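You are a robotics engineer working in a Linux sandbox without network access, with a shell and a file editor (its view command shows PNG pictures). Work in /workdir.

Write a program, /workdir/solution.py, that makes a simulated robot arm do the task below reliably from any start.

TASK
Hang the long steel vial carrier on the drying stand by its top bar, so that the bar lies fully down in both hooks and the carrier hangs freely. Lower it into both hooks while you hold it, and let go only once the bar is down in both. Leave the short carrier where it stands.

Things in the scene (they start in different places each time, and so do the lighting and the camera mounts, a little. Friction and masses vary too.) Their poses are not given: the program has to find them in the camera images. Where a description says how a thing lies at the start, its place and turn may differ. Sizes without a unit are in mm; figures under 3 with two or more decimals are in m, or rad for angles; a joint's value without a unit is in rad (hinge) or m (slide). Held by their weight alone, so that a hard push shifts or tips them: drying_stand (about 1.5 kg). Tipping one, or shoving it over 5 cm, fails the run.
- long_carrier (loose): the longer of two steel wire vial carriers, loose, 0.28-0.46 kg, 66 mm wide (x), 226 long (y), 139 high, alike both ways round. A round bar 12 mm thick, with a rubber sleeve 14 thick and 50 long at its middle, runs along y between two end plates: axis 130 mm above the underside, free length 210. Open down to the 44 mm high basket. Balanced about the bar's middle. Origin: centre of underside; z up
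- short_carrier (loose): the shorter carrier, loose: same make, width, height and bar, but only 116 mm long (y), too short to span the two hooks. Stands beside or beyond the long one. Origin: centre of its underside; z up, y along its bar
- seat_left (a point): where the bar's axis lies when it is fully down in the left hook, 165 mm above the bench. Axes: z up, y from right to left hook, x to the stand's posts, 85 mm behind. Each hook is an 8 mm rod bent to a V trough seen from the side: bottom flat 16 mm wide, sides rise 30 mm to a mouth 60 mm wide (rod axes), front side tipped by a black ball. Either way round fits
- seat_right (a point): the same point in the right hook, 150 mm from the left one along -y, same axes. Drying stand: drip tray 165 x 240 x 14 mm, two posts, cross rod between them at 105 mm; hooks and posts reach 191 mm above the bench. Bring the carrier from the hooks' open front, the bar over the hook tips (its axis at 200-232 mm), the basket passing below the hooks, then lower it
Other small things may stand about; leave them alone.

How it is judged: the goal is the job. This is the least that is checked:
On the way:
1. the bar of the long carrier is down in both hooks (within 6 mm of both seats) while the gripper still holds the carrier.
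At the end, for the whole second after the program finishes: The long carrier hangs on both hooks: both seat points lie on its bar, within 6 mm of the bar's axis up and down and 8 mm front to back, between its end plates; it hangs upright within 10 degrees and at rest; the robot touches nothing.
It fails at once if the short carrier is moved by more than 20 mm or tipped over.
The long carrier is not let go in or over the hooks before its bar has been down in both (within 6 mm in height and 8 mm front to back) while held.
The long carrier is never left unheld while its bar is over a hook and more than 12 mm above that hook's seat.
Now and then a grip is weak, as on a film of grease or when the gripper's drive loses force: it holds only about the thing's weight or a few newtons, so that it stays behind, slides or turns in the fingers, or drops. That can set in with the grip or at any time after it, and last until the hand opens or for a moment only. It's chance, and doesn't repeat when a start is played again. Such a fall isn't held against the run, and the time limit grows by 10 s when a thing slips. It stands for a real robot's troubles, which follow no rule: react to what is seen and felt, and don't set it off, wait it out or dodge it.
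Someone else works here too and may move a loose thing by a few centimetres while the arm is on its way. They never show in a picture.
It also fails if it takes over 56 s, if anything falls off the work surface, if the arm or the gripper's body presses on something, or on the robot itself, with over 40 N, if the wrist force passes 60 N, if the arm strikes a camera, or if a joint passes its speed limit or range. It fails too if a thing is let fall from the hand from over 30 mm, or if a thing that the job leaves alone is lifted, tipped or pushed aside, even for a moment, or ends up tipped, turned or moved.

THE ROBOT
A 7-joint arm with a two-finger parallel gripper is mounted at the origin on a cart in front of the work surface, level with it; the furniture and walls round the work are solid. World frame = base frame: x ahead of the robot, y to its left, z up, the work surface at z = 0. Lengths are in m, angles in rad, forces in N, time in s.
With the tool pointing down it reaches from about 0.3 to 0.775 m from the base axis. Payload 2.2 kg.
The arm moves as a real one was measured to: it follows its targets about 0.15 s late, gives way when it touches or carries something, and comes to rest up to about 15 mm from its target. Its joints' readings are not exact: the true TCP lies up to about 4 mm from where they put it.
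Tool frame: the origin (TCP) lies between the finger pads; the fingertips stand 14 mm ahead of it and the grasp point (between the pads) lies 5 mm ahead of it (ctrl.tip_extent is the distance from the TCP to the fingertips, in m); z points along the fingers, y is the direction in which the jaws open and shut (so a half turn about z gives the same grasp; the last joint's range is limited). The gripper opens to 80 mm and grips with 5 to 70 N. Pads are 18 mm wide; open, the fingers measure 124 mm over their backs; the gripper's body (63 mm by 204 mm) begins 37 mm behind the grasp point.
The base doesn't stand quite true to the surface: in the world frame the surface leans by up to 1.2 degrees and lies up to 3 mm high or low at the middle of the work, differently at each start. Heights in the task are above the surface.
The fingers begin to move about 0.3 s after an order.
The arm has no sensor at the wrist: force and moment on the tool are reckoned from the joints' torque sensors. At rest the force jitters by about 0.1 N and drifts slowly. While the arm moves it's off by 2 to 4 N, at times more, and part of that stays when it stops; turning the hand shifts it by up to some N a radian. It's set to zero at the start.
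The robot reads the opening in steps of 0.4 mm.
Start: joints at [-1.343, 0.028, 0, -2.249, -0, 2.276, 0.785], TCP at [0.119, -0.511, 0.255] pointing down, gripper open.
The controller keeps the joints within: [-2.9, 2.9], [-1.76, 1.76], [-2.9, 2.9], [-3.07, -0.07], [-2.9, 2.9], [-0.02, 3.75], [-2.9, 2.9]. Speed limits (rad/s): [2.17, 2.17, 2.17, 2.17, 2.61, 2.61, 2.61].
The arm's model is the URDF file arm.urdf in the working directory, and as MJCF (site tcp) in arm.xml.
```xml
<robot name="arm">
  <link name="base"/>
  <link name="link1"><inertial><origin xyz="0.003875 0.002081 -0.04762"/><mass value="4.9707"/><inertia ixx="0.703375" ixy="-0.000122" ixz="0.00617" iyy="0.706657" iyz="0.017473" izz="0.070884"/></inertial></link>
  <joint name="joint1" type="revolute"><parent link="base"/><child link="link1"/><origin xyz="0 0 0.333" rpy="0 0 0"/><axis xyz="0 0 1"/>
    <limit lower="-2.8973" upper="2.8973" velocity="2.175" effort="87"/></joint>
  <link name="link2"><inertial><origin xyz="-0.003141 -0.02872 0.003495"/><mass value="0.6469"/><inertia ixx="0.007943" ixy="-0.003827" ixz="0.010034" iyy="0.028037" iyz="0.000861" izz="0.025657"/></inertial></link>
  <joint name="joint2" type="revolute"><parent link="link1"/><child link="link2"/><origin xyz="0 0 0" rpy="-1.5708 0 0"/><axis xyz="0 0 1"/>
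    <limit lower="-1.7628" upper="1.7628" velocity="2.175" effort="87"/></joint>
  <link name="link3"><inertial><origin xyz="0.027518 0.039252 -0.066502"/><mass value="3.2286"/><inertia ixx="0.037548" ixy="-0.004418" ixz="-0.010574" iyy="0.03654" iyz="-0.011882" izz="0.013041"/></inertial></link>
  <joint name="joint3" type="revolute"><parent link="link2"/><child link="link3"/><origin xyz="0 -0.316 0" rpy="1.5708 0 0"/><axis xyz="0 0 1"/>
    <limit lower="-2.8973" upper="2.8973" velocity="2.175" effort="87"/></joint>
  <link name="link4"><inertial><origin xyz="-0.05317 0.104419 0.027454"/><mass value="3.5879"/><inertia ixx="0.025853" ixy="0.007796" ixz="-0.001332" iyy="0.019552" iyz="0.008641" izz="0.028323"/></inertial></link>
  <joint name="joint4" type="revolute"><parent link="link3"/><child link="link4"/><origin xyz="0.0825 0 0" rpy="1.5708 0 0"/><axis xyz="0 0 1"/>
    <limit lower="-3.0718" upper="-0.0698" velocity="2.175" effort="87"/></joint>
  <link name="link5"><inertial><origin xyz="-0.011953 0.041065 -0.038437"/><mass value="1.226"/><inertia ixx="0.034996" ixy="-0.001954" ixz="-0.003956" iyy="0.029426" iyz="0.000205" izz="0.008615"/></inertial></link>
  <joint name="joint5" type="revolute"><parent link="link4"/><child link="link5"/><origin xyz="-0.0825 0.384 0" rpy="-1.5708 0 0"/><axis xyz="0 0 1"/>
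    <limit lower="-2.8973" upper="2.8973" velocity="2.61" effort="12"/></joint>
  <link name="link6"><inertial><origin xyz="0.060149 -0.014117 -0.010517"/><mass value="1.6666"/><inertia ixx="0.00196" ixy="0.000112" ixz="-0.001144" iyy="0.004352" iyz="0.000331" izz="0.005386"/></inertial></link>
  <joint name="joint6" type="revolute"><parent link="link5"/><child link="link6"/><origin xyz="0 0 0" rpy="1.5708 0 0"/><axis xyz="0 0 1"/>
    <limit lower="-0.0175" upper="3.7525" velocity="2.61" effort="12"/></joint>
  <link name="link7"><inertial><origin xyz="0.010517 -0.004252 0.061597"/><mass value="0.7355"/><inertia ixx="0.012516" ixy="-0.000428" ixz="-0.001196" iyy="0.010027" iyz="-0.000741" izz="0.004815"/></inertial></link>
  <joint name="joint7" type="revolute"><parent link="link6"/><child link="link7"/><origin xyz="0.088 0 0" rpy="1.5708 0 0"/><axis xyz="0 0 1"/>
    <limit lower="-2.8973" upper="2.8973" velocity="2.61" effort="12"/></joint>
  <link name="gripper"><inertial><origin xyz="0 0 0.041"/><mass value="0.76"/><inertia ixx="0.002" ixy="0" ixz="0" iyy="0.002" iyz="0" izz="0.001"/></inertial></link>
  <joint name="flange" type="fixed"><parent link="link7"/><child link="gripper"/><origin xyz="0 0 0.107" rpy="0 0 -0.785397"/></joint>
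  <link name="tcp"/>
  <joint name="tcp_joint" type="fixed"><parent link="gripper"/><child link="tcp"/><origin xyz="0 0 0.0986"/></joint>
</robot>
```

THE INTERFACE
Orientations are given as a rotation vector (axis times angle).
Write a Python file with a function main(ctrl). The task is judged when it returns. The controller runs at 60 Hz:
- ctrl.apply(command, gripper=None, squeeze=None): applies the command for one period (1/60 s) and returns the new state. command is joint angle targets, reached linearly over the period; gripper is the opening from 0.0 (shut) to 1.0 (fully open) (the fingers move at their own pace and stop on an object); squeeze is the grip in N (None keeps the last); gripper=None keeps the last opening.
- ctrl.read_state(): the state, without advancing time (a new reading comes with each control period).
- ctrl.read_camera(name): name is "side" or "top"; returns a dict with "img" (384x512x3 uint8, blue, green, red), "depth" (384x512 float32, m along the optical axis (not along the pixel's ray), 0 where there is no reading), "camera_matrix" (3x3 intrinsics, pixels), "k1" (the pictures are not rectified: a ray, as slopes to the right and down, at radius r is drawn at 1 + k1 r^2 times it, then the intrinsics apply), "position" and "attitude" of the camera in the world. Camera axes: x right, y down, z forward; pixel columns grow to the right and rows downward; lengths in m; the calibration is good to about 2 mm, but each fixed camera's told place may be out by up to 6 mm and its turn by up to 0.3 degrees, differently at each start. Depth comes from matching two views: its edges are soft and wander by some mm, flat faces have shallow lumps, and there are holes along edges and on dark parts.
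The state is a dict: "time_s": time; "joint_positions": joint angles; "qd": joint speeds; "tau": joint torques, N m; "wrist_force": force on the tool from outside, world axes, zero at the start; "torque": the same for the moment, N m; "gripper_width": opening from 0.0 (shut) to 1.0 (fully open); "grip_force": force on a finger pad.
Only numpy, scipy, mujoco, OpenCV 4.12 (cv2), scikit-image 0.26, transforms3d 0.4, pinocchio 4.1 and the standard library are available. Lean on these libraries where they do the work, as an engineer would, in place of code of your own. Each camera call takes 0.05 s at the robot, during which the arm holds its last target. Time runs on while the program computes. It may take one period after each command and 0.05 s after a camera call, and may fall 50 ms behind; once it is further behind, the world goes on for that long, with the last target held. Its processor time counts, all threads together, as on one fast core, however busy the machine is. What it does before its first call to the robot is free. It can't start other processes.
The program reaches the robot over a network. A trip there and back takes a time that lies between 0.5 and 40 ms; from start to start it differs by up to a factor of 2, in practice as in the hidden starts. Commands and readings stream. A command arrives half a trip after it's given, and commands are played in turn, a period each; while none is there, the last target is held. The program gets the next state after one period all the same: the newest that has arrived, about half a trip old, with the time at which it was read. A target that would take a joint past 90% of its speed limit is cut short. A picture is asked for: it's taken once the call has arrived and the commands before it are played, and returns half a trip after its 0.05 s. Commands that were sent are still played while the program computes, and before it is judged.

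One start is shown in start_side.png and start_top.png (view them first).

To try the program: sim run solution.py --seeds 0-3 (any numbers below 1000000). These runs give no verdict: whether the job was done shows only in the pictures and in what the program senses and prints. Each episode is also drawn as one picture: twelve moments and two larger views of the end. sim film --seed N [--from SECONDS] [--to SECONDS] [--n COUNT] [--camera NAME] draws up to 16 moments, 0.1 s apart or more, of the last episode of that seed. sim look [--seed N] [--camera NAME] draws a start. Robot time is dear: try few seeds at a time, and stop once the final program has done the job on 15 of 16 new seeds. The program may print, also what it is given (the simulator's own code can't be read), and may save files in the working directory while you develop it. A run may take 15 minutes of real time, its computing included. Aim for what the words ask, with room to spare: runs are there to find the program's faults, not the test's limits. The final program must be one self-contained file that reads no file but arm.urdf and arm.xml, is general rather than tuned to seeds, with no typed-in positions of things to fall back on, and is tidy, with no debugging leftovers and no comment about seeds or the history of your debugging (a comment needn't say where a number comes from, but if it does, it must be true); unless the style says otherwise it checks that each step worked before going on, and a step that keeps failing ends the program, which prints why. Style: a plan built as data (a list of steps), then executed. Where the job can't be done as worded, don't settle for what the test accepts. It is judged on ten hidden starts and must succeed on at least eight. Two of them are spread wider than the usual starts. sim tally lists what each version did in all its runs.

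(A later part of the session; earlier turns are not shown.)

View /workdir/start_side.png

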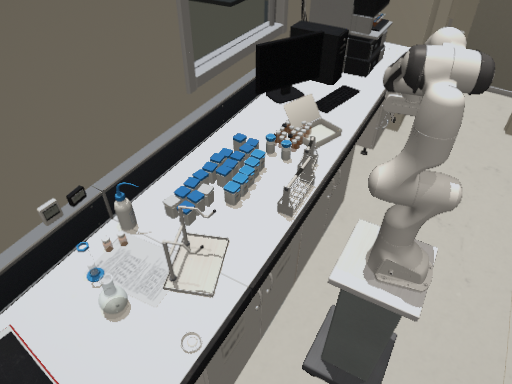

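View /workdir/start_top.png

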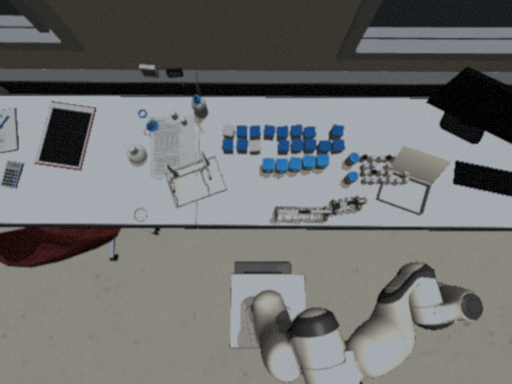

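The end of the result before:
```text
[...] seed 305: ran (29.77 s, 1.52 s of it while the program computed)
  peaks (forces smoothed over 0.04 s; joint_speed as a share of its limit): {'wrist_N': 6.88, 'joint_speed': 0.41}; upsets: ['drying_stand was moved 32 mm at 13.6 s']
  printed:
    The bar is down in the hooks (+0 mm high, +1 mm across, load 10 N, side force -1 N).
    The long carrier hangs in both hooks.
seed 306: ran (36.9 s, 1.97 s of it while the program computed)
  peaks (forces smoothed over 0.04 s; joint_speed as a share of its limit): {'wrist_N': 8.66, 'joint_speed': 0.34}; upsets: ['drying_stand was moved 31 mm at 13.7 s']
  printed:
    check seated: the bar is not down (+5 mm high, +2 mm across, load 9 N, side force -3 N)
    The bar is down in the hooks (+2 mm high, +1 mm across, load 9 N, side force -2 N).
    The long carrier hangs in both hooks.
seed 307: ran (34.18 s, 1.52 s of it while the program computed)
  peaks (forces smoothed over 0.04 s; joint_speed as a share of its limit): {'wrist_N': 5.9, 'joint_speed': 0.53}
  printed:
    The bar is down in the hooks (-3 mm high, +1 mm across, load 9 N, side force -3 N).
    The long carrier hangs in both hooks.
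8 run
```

```bash
cd /workdir; sim run solution.py --seeds 308-315 | tee fin2.txt | grep -v drawn; cat > fin.py <<'E'
import cv2,glob,numpy as np
T=[];D=[]
for s in range(300,316):
    a=cv2.imread(glob.glob(f'pics/film_*_{s}.png')[0]);im=cv2.resize(a[835:1055,730:980],None,fx=2,fy=2,interpolation=2);cv2.putText(im,str(s),(5,25),0,.9,(0,0,255),2);T.append(im)
    f,l=a[:225,:300].astype(int),a[450:675,900:1200].astype(int);o=f.copy();o[abs(f-l).max(2)>28]=(255,0,255);o=(o+f)//2
    im=cv2.resize(o[55:205,45:210].astype(np.uint8),None,fx=3,fy=3,interpolation=2);cv2.putText(im,str(s),(5,25),0,.9,(0,0,255),2);D.append(im)
for n,X in(('a',T),('b',D)):cv2.imwrite(n+'.png',np.vstack([np.hstack(X[i:i+4]) for i in range(0,16,4)]))
E
python3 fin.py
```

View /workdir/a.png

View /workdir/b.png

```text
seed 308: ran (29.02 s, 1.69 s of it while the program computed)
  peaks (forces smoothed over 0.04 s; joint_speed as a share of its limit): {'wrist_N': 6.41, 'joint_speed': 0.4}; upsets: ['drying_stand was moved 21 mm at 11.4 s']
  printed:
    The bar is down in the hooks (-5 mm high, +2 mm across, load 9 N, side force -2 N).
    The long carrier hangs in both hooks.
seed 309: ran (30.66 s, 1.52 s of it while the program computed)
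  peaks (forces smoothed over 0.04 s; joint_speed as a share of its limit): {'wrist_N': 5.2, 'joint_speed': 0.38}
  printed:
    The bar is down in the hooks (-1 mm high, +1 mm across, load 9 N, side force -0 N).
    The long carrier hangs in both hooks.
seed 310: ran (28.84 s, 1.82 s of it while the program computed)
  peaks (forces smoothed over 0.04 s; joint_speed as a share of its limit): {'wrist_N': 4.87, 'joint_speed': 0.54}
  printed:
    The bar is down in the hooks (-2 mm high, -2 mm across, load 9 N, side force -2 N).
    The long carrier hangs in both hooks.
seed 311: ran (29.12 s, 1.61 s of it while the program computed)
  peaks (forces smoothed over 0.04 s; joint_speed as a share of its limit): {'wrist_N': 6.54, 'joint_speed': 0.46}
  printed:
    The bar is down in the hooks (-2 mm high, +0 mm across, load 8 N, side force -3 N).
    The long carrier hangs in both hooks.
seed 312: ran (32.04 s, 1.48 s of it while the program computed)
  peaks (forces smoothed over 0.04 s; joint_speed as a share of its limit): {'wrist_N': 4.59, 'joint_speed': 0.43}; upsets: ['drying_stand was moved 31 mm at 18.5 s']
  printed:
    The bar is down in the hooks (+4 mm high, +1 mm across, load 9 N, side force -2 N).
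    The long carrier hangs in both hooks.
seed 313: ran (32.24 s, 1.59 s of it while the program computed)
  peaks (forces smoothed over 0.04 s; joint_speed as a share of its limit): {'wrist_N': 6.36, 'joint_speed': 0.43}; upsets: ['drying_stand was moved 16 mm at 15.3 s']
  printed:
    The bar is down in the hooks (-2 mm high, +1 mm across, load 9 N, side force -2 N).
    The long carrier hangs in both hooks.
seed 314: ran (30.95 s, 1.64 s of it while the program computed)
  peaks (forces smoothed over 0.04 s; joint_speed as a share of its limit): {'wrist_N': 6.0, 'joint_speed': 0.36}; upsets: ['drying_stand was moved 18 mm at 14.8 s']
  printed:
    The bar is down in the hooks (-1 mm high, +1 mm across, load 9 N, side force -4 N).
    The long carrier hangs in both hooks.
seed 315: ran (29.63 s, 1.69 s of it while the program computed)
  peaks (forces smoothed over 0.04 s; joint_speed as a share of its limit): {'wrist_N': 5.85, 'joint_speed': 0.4}
  printed:
    The bar is down in the hooks (-1 mm high, -0 mm across, load 9 N, side force -2 N).
    The long carrier hangs in both hooks.
8 run
```

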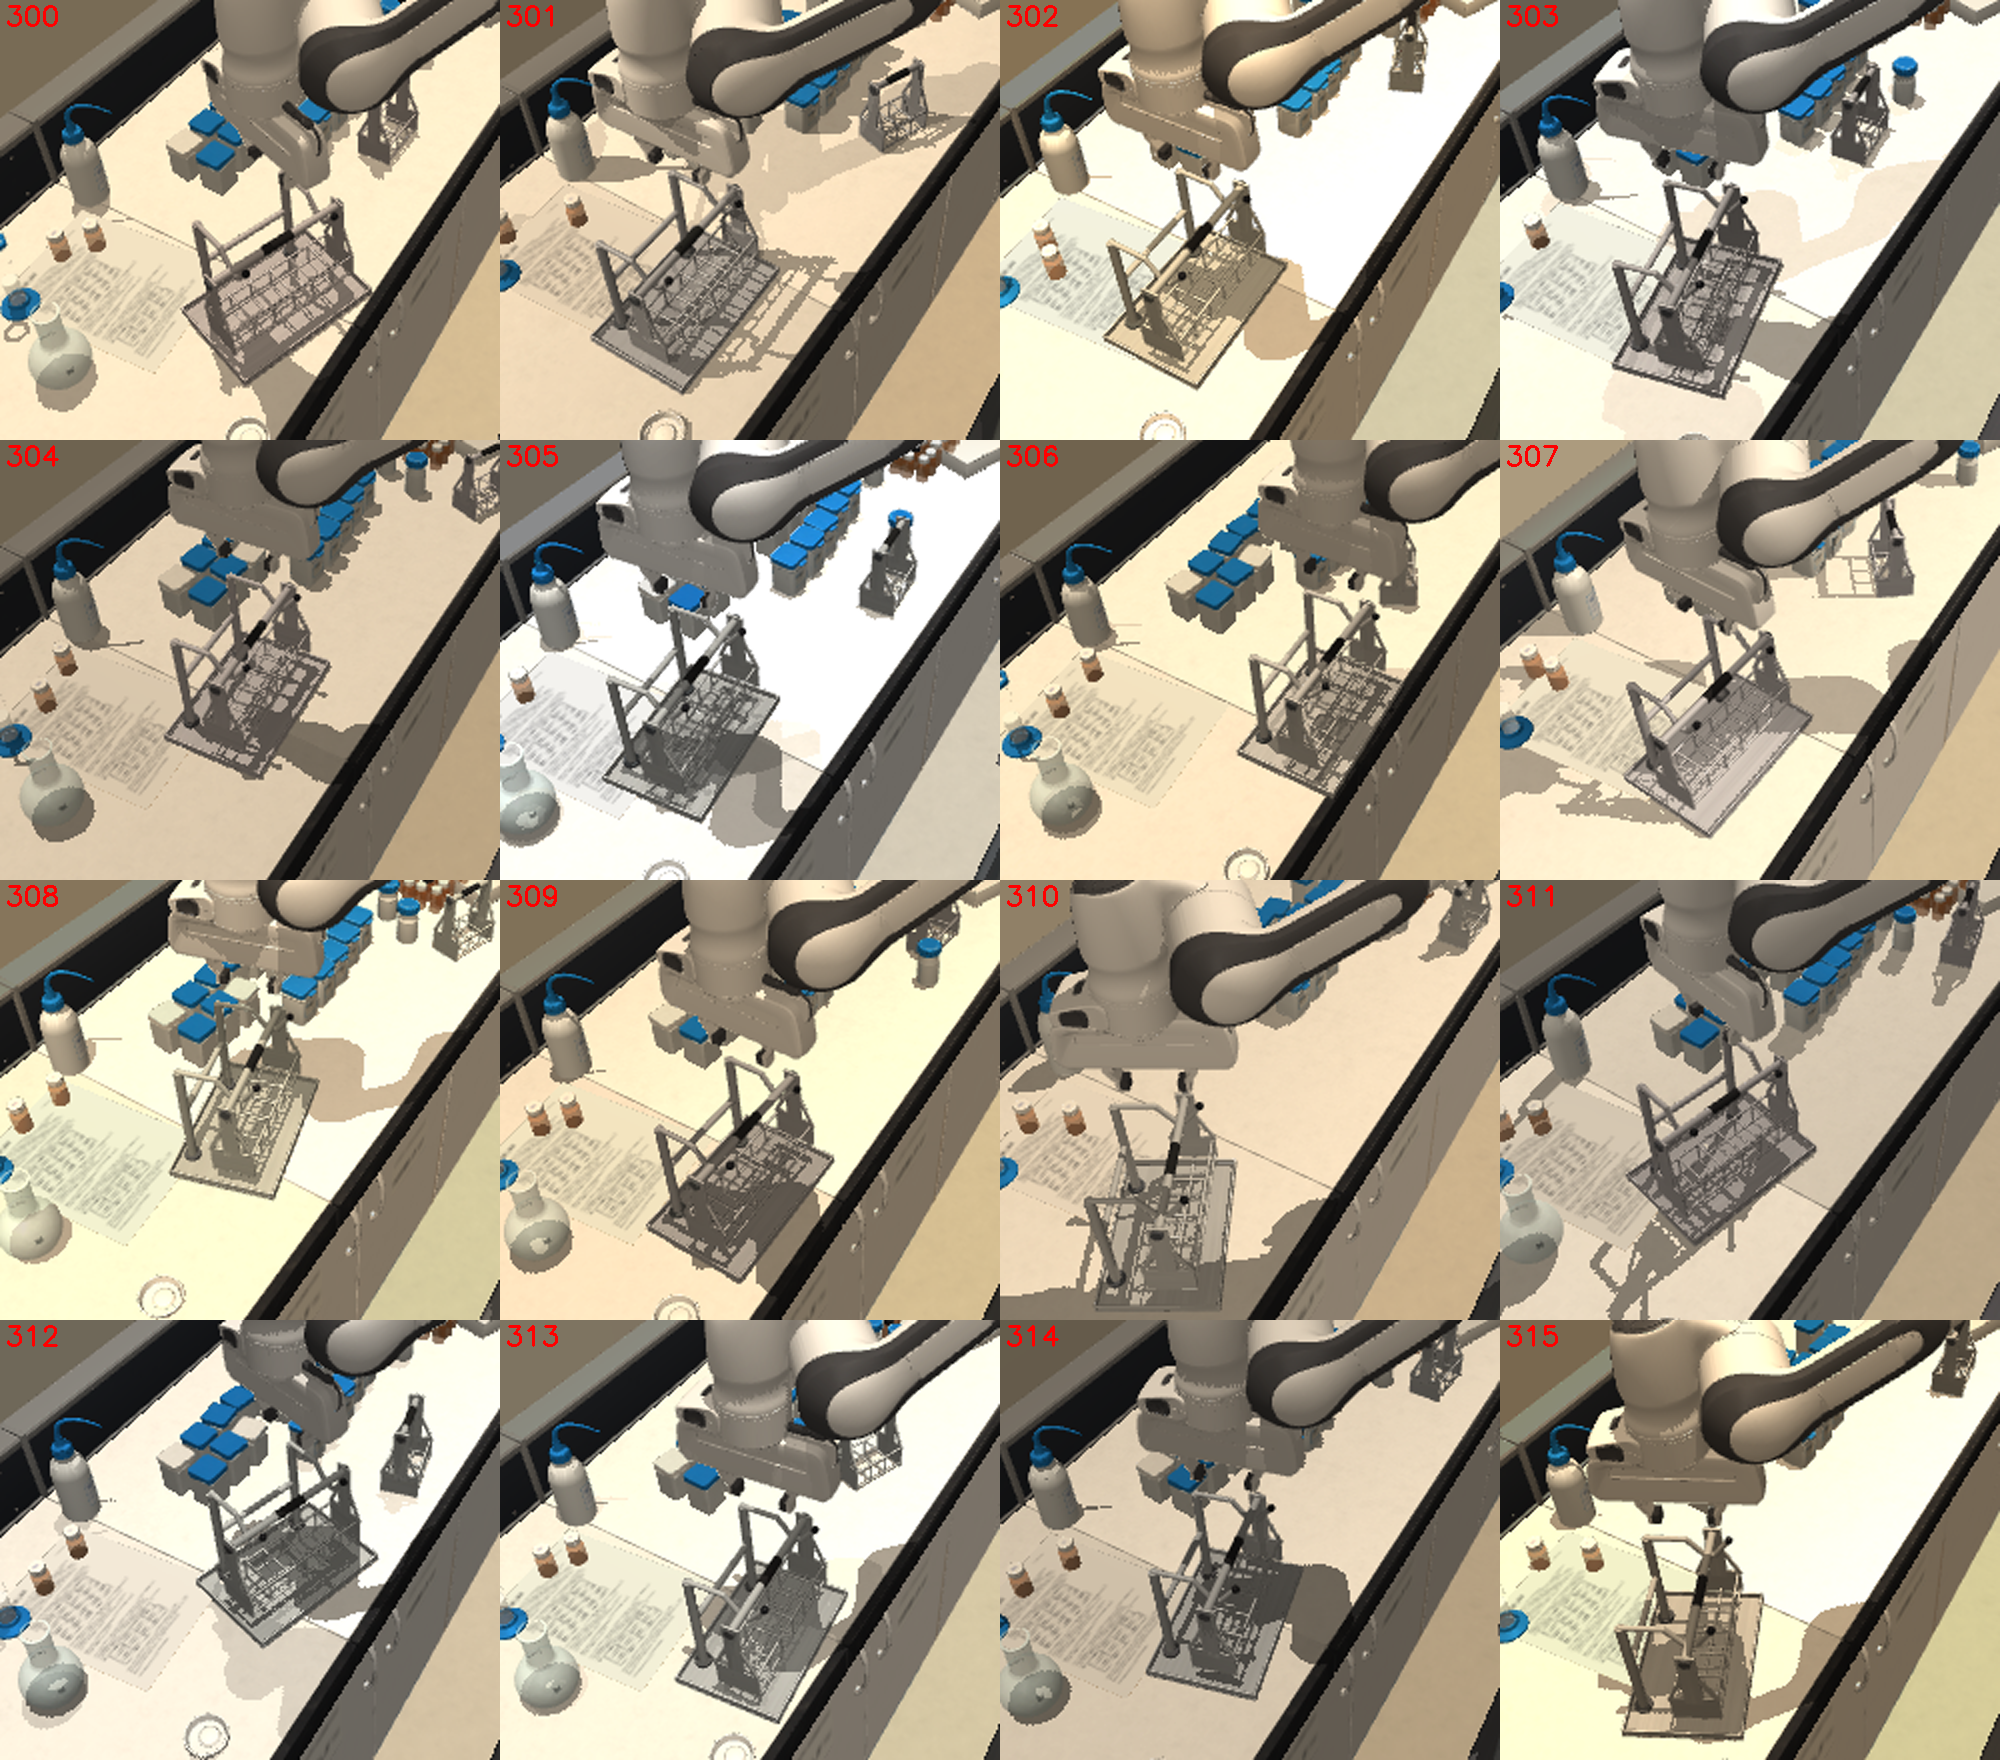

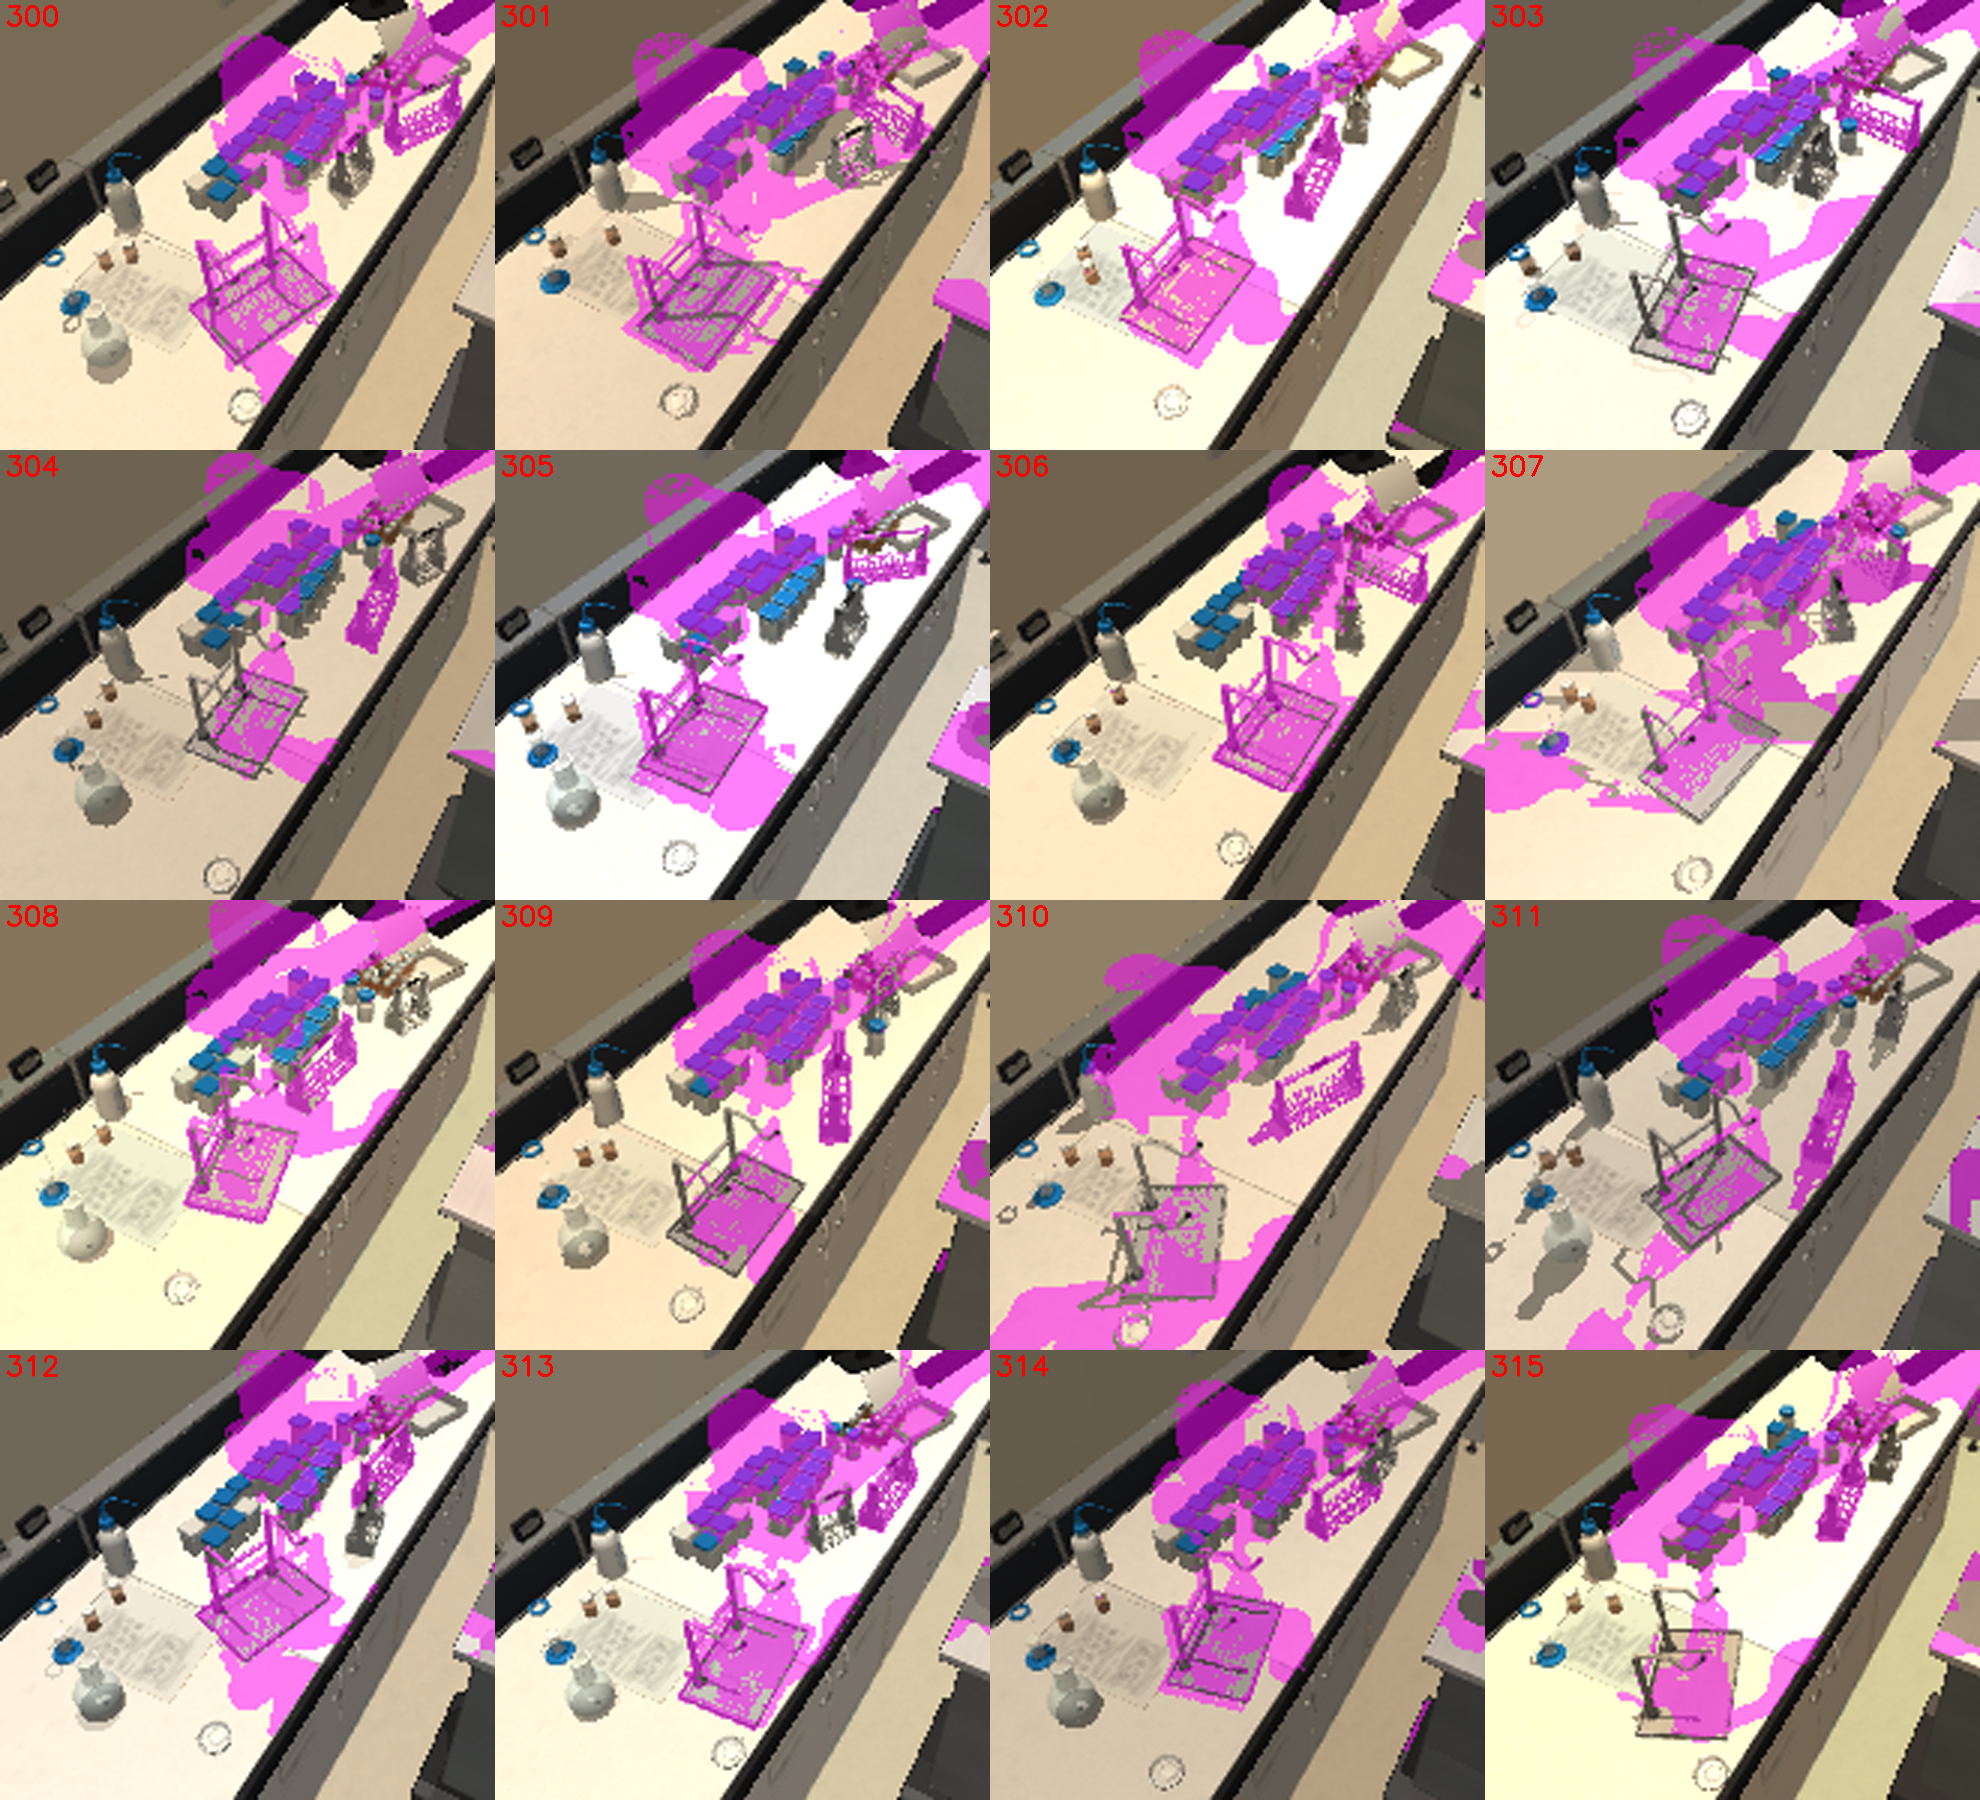

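```bash
cd /workdir; sim film --seed 312 --from 25.5 --to 30.3 --n 9 --camera side; python3 -c "
import cv2,glob,numpy as np
a=cv2.imread(glob.glob('pics/part_*_312.png')[0]);t=[cv2.resize(a[300*(i//3)+135:300*(i//3)+225,400*(i%3)+140:400*(i%3)+230],None,fx=6,fy=6,interpolation=2) for i in range(9)]
cv2.imwrite('pics/release312.png',np.vstack([np.hstack(t[i:i+3]) for i in(0,3,6)]))"
mkdir -p dev; for f in *.py *.sh *.txt a.png b.png data; do [ $f != solution.py ] && mv $f dev/; done; rm -rf __pycache__; ls; grep -niE "seed|todo|debug|open\(.+\)|pickle" solution.py; sim tally | tail -8
```

View /workdir/pics/release312.png

```text
picture: /workdir/pics/part_4_312.png
arm.urdf
arm.xml
dev
pics
solution.py
start_side.png
start_top.png
525:    def open(self):
version 14, dev.py: 1 runs, on seeds 11; peak wrist force 7 N, highest fall 0 mm, largest shift of a thing to be left alone 0 mm
version 15, dev.py: 1 runs, on seeds 12; peak wrist force 6 N, highest fall 0 mm, largest shift of a thing to be left alone 0 mm
version 16, dev.py: 1 runs, on seeds 10; peak wrist force 8 N, highest fall 0 mm, largest shift of a thing to be left alone 0 mm
version 17, dev.py: 1 runs, on seeds 16; peak wrist force 6 N, highest fall 17 mm, largest shift of a thing to be left alone 0 mm
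version 18, dev.py: 4 runs, on seeds 100-103; peak wrist force 9 N, highest fall 0 mm, largest shift of a thing to be left alone 0 mm
version 19, dev.py: 6 runs, on seeds 102,104-108; peak wrist force 7 N, highest fall 0 mm, largest shift of a thing to be left alone 0 mm
version 20, solution.py: 8 runs, on seeds 200-207; peak wrist force 8 N, highest fall 0 mm, largest shift of a thing to be left alone 0 mm
version 21, solution.py as it stands: 17 runs, on seeds 203,300-315; peak wrist force 9 N, highest fall 0 mm, largest shift of a thing to be left alone 0 mm
```

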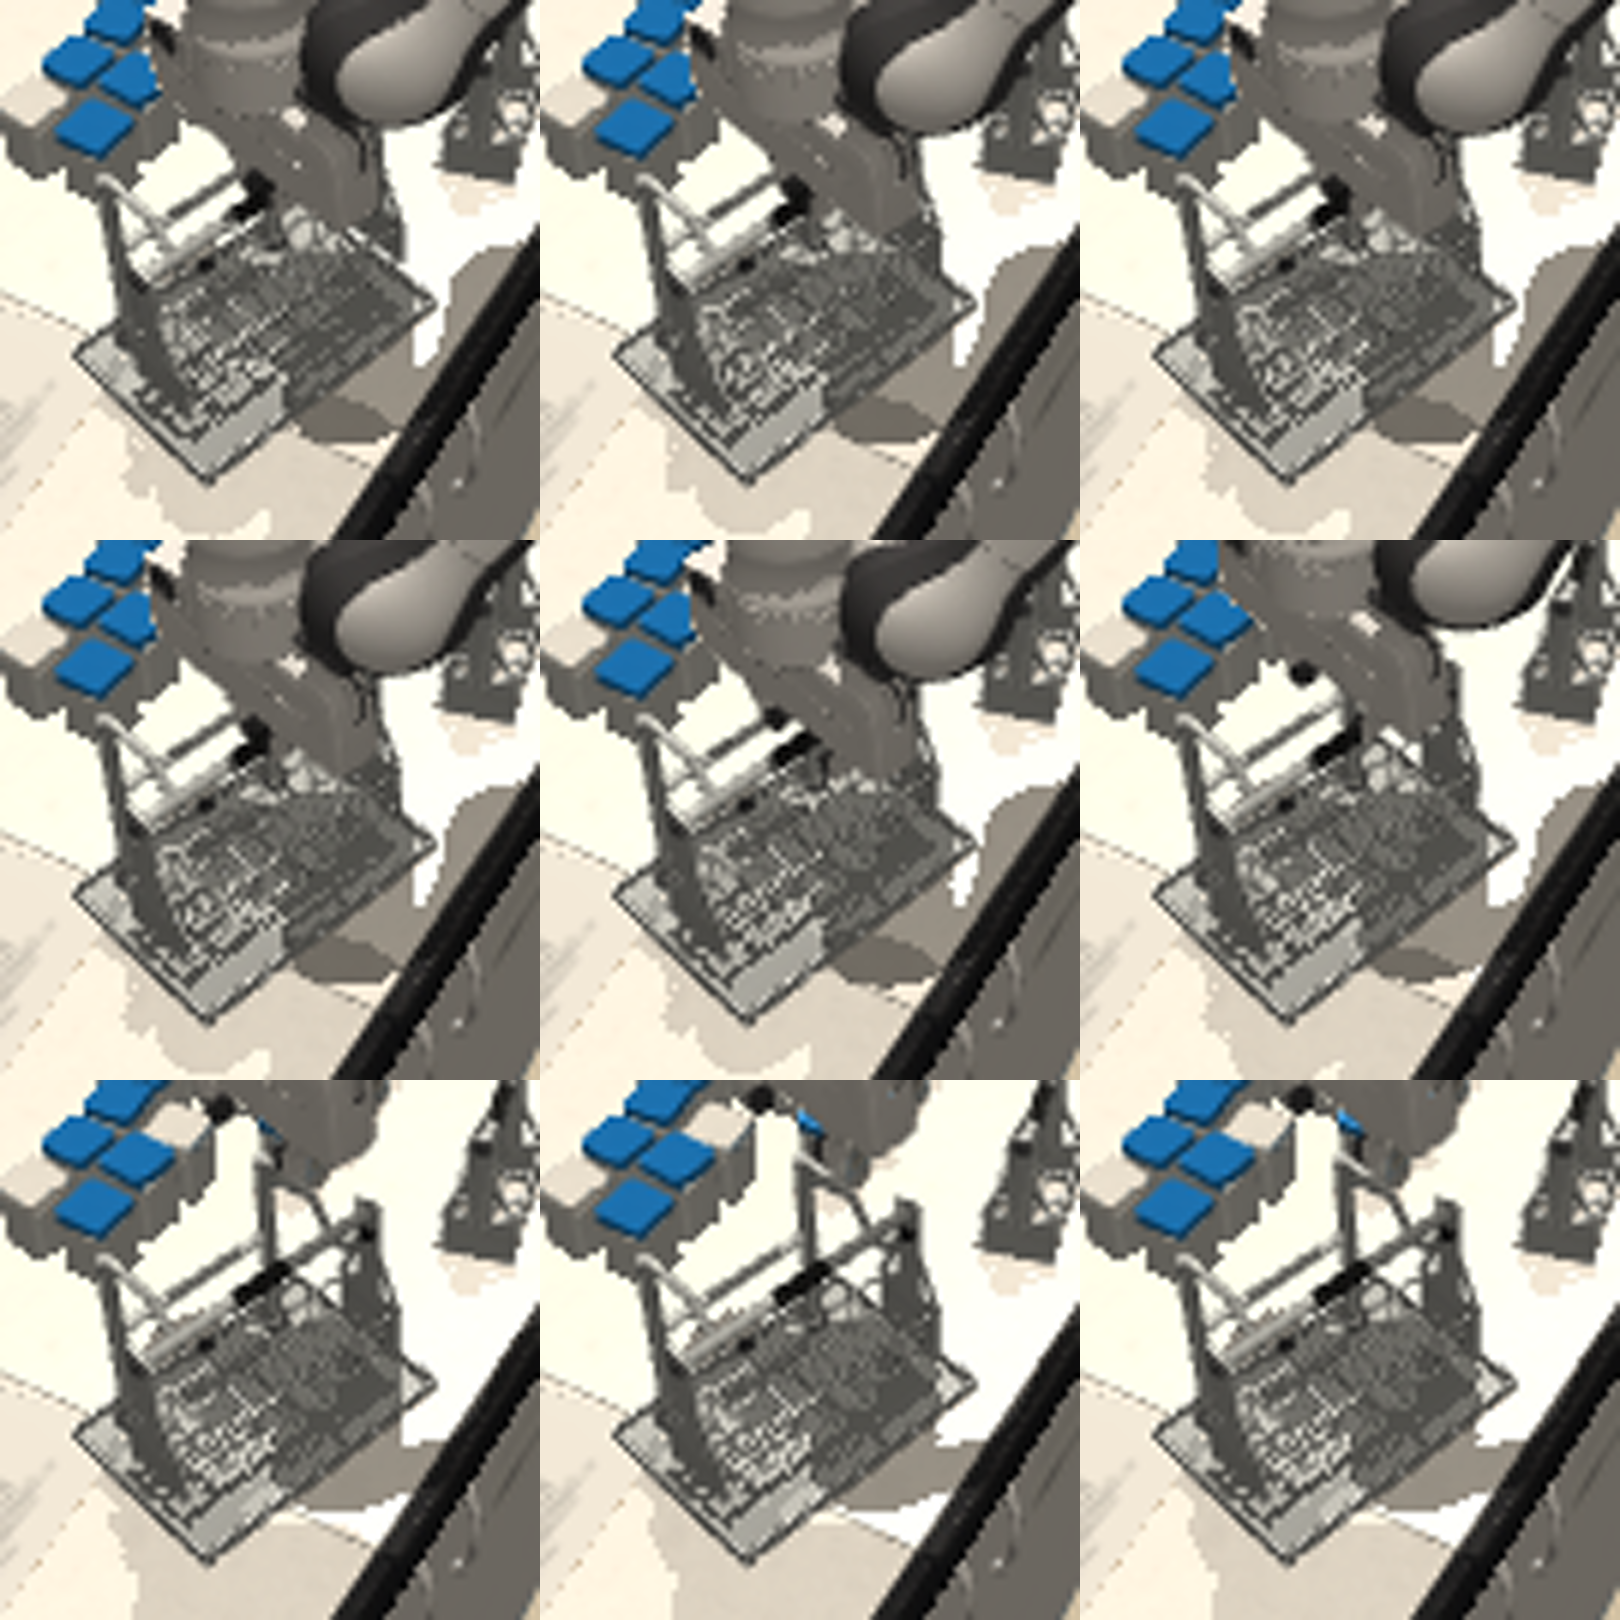

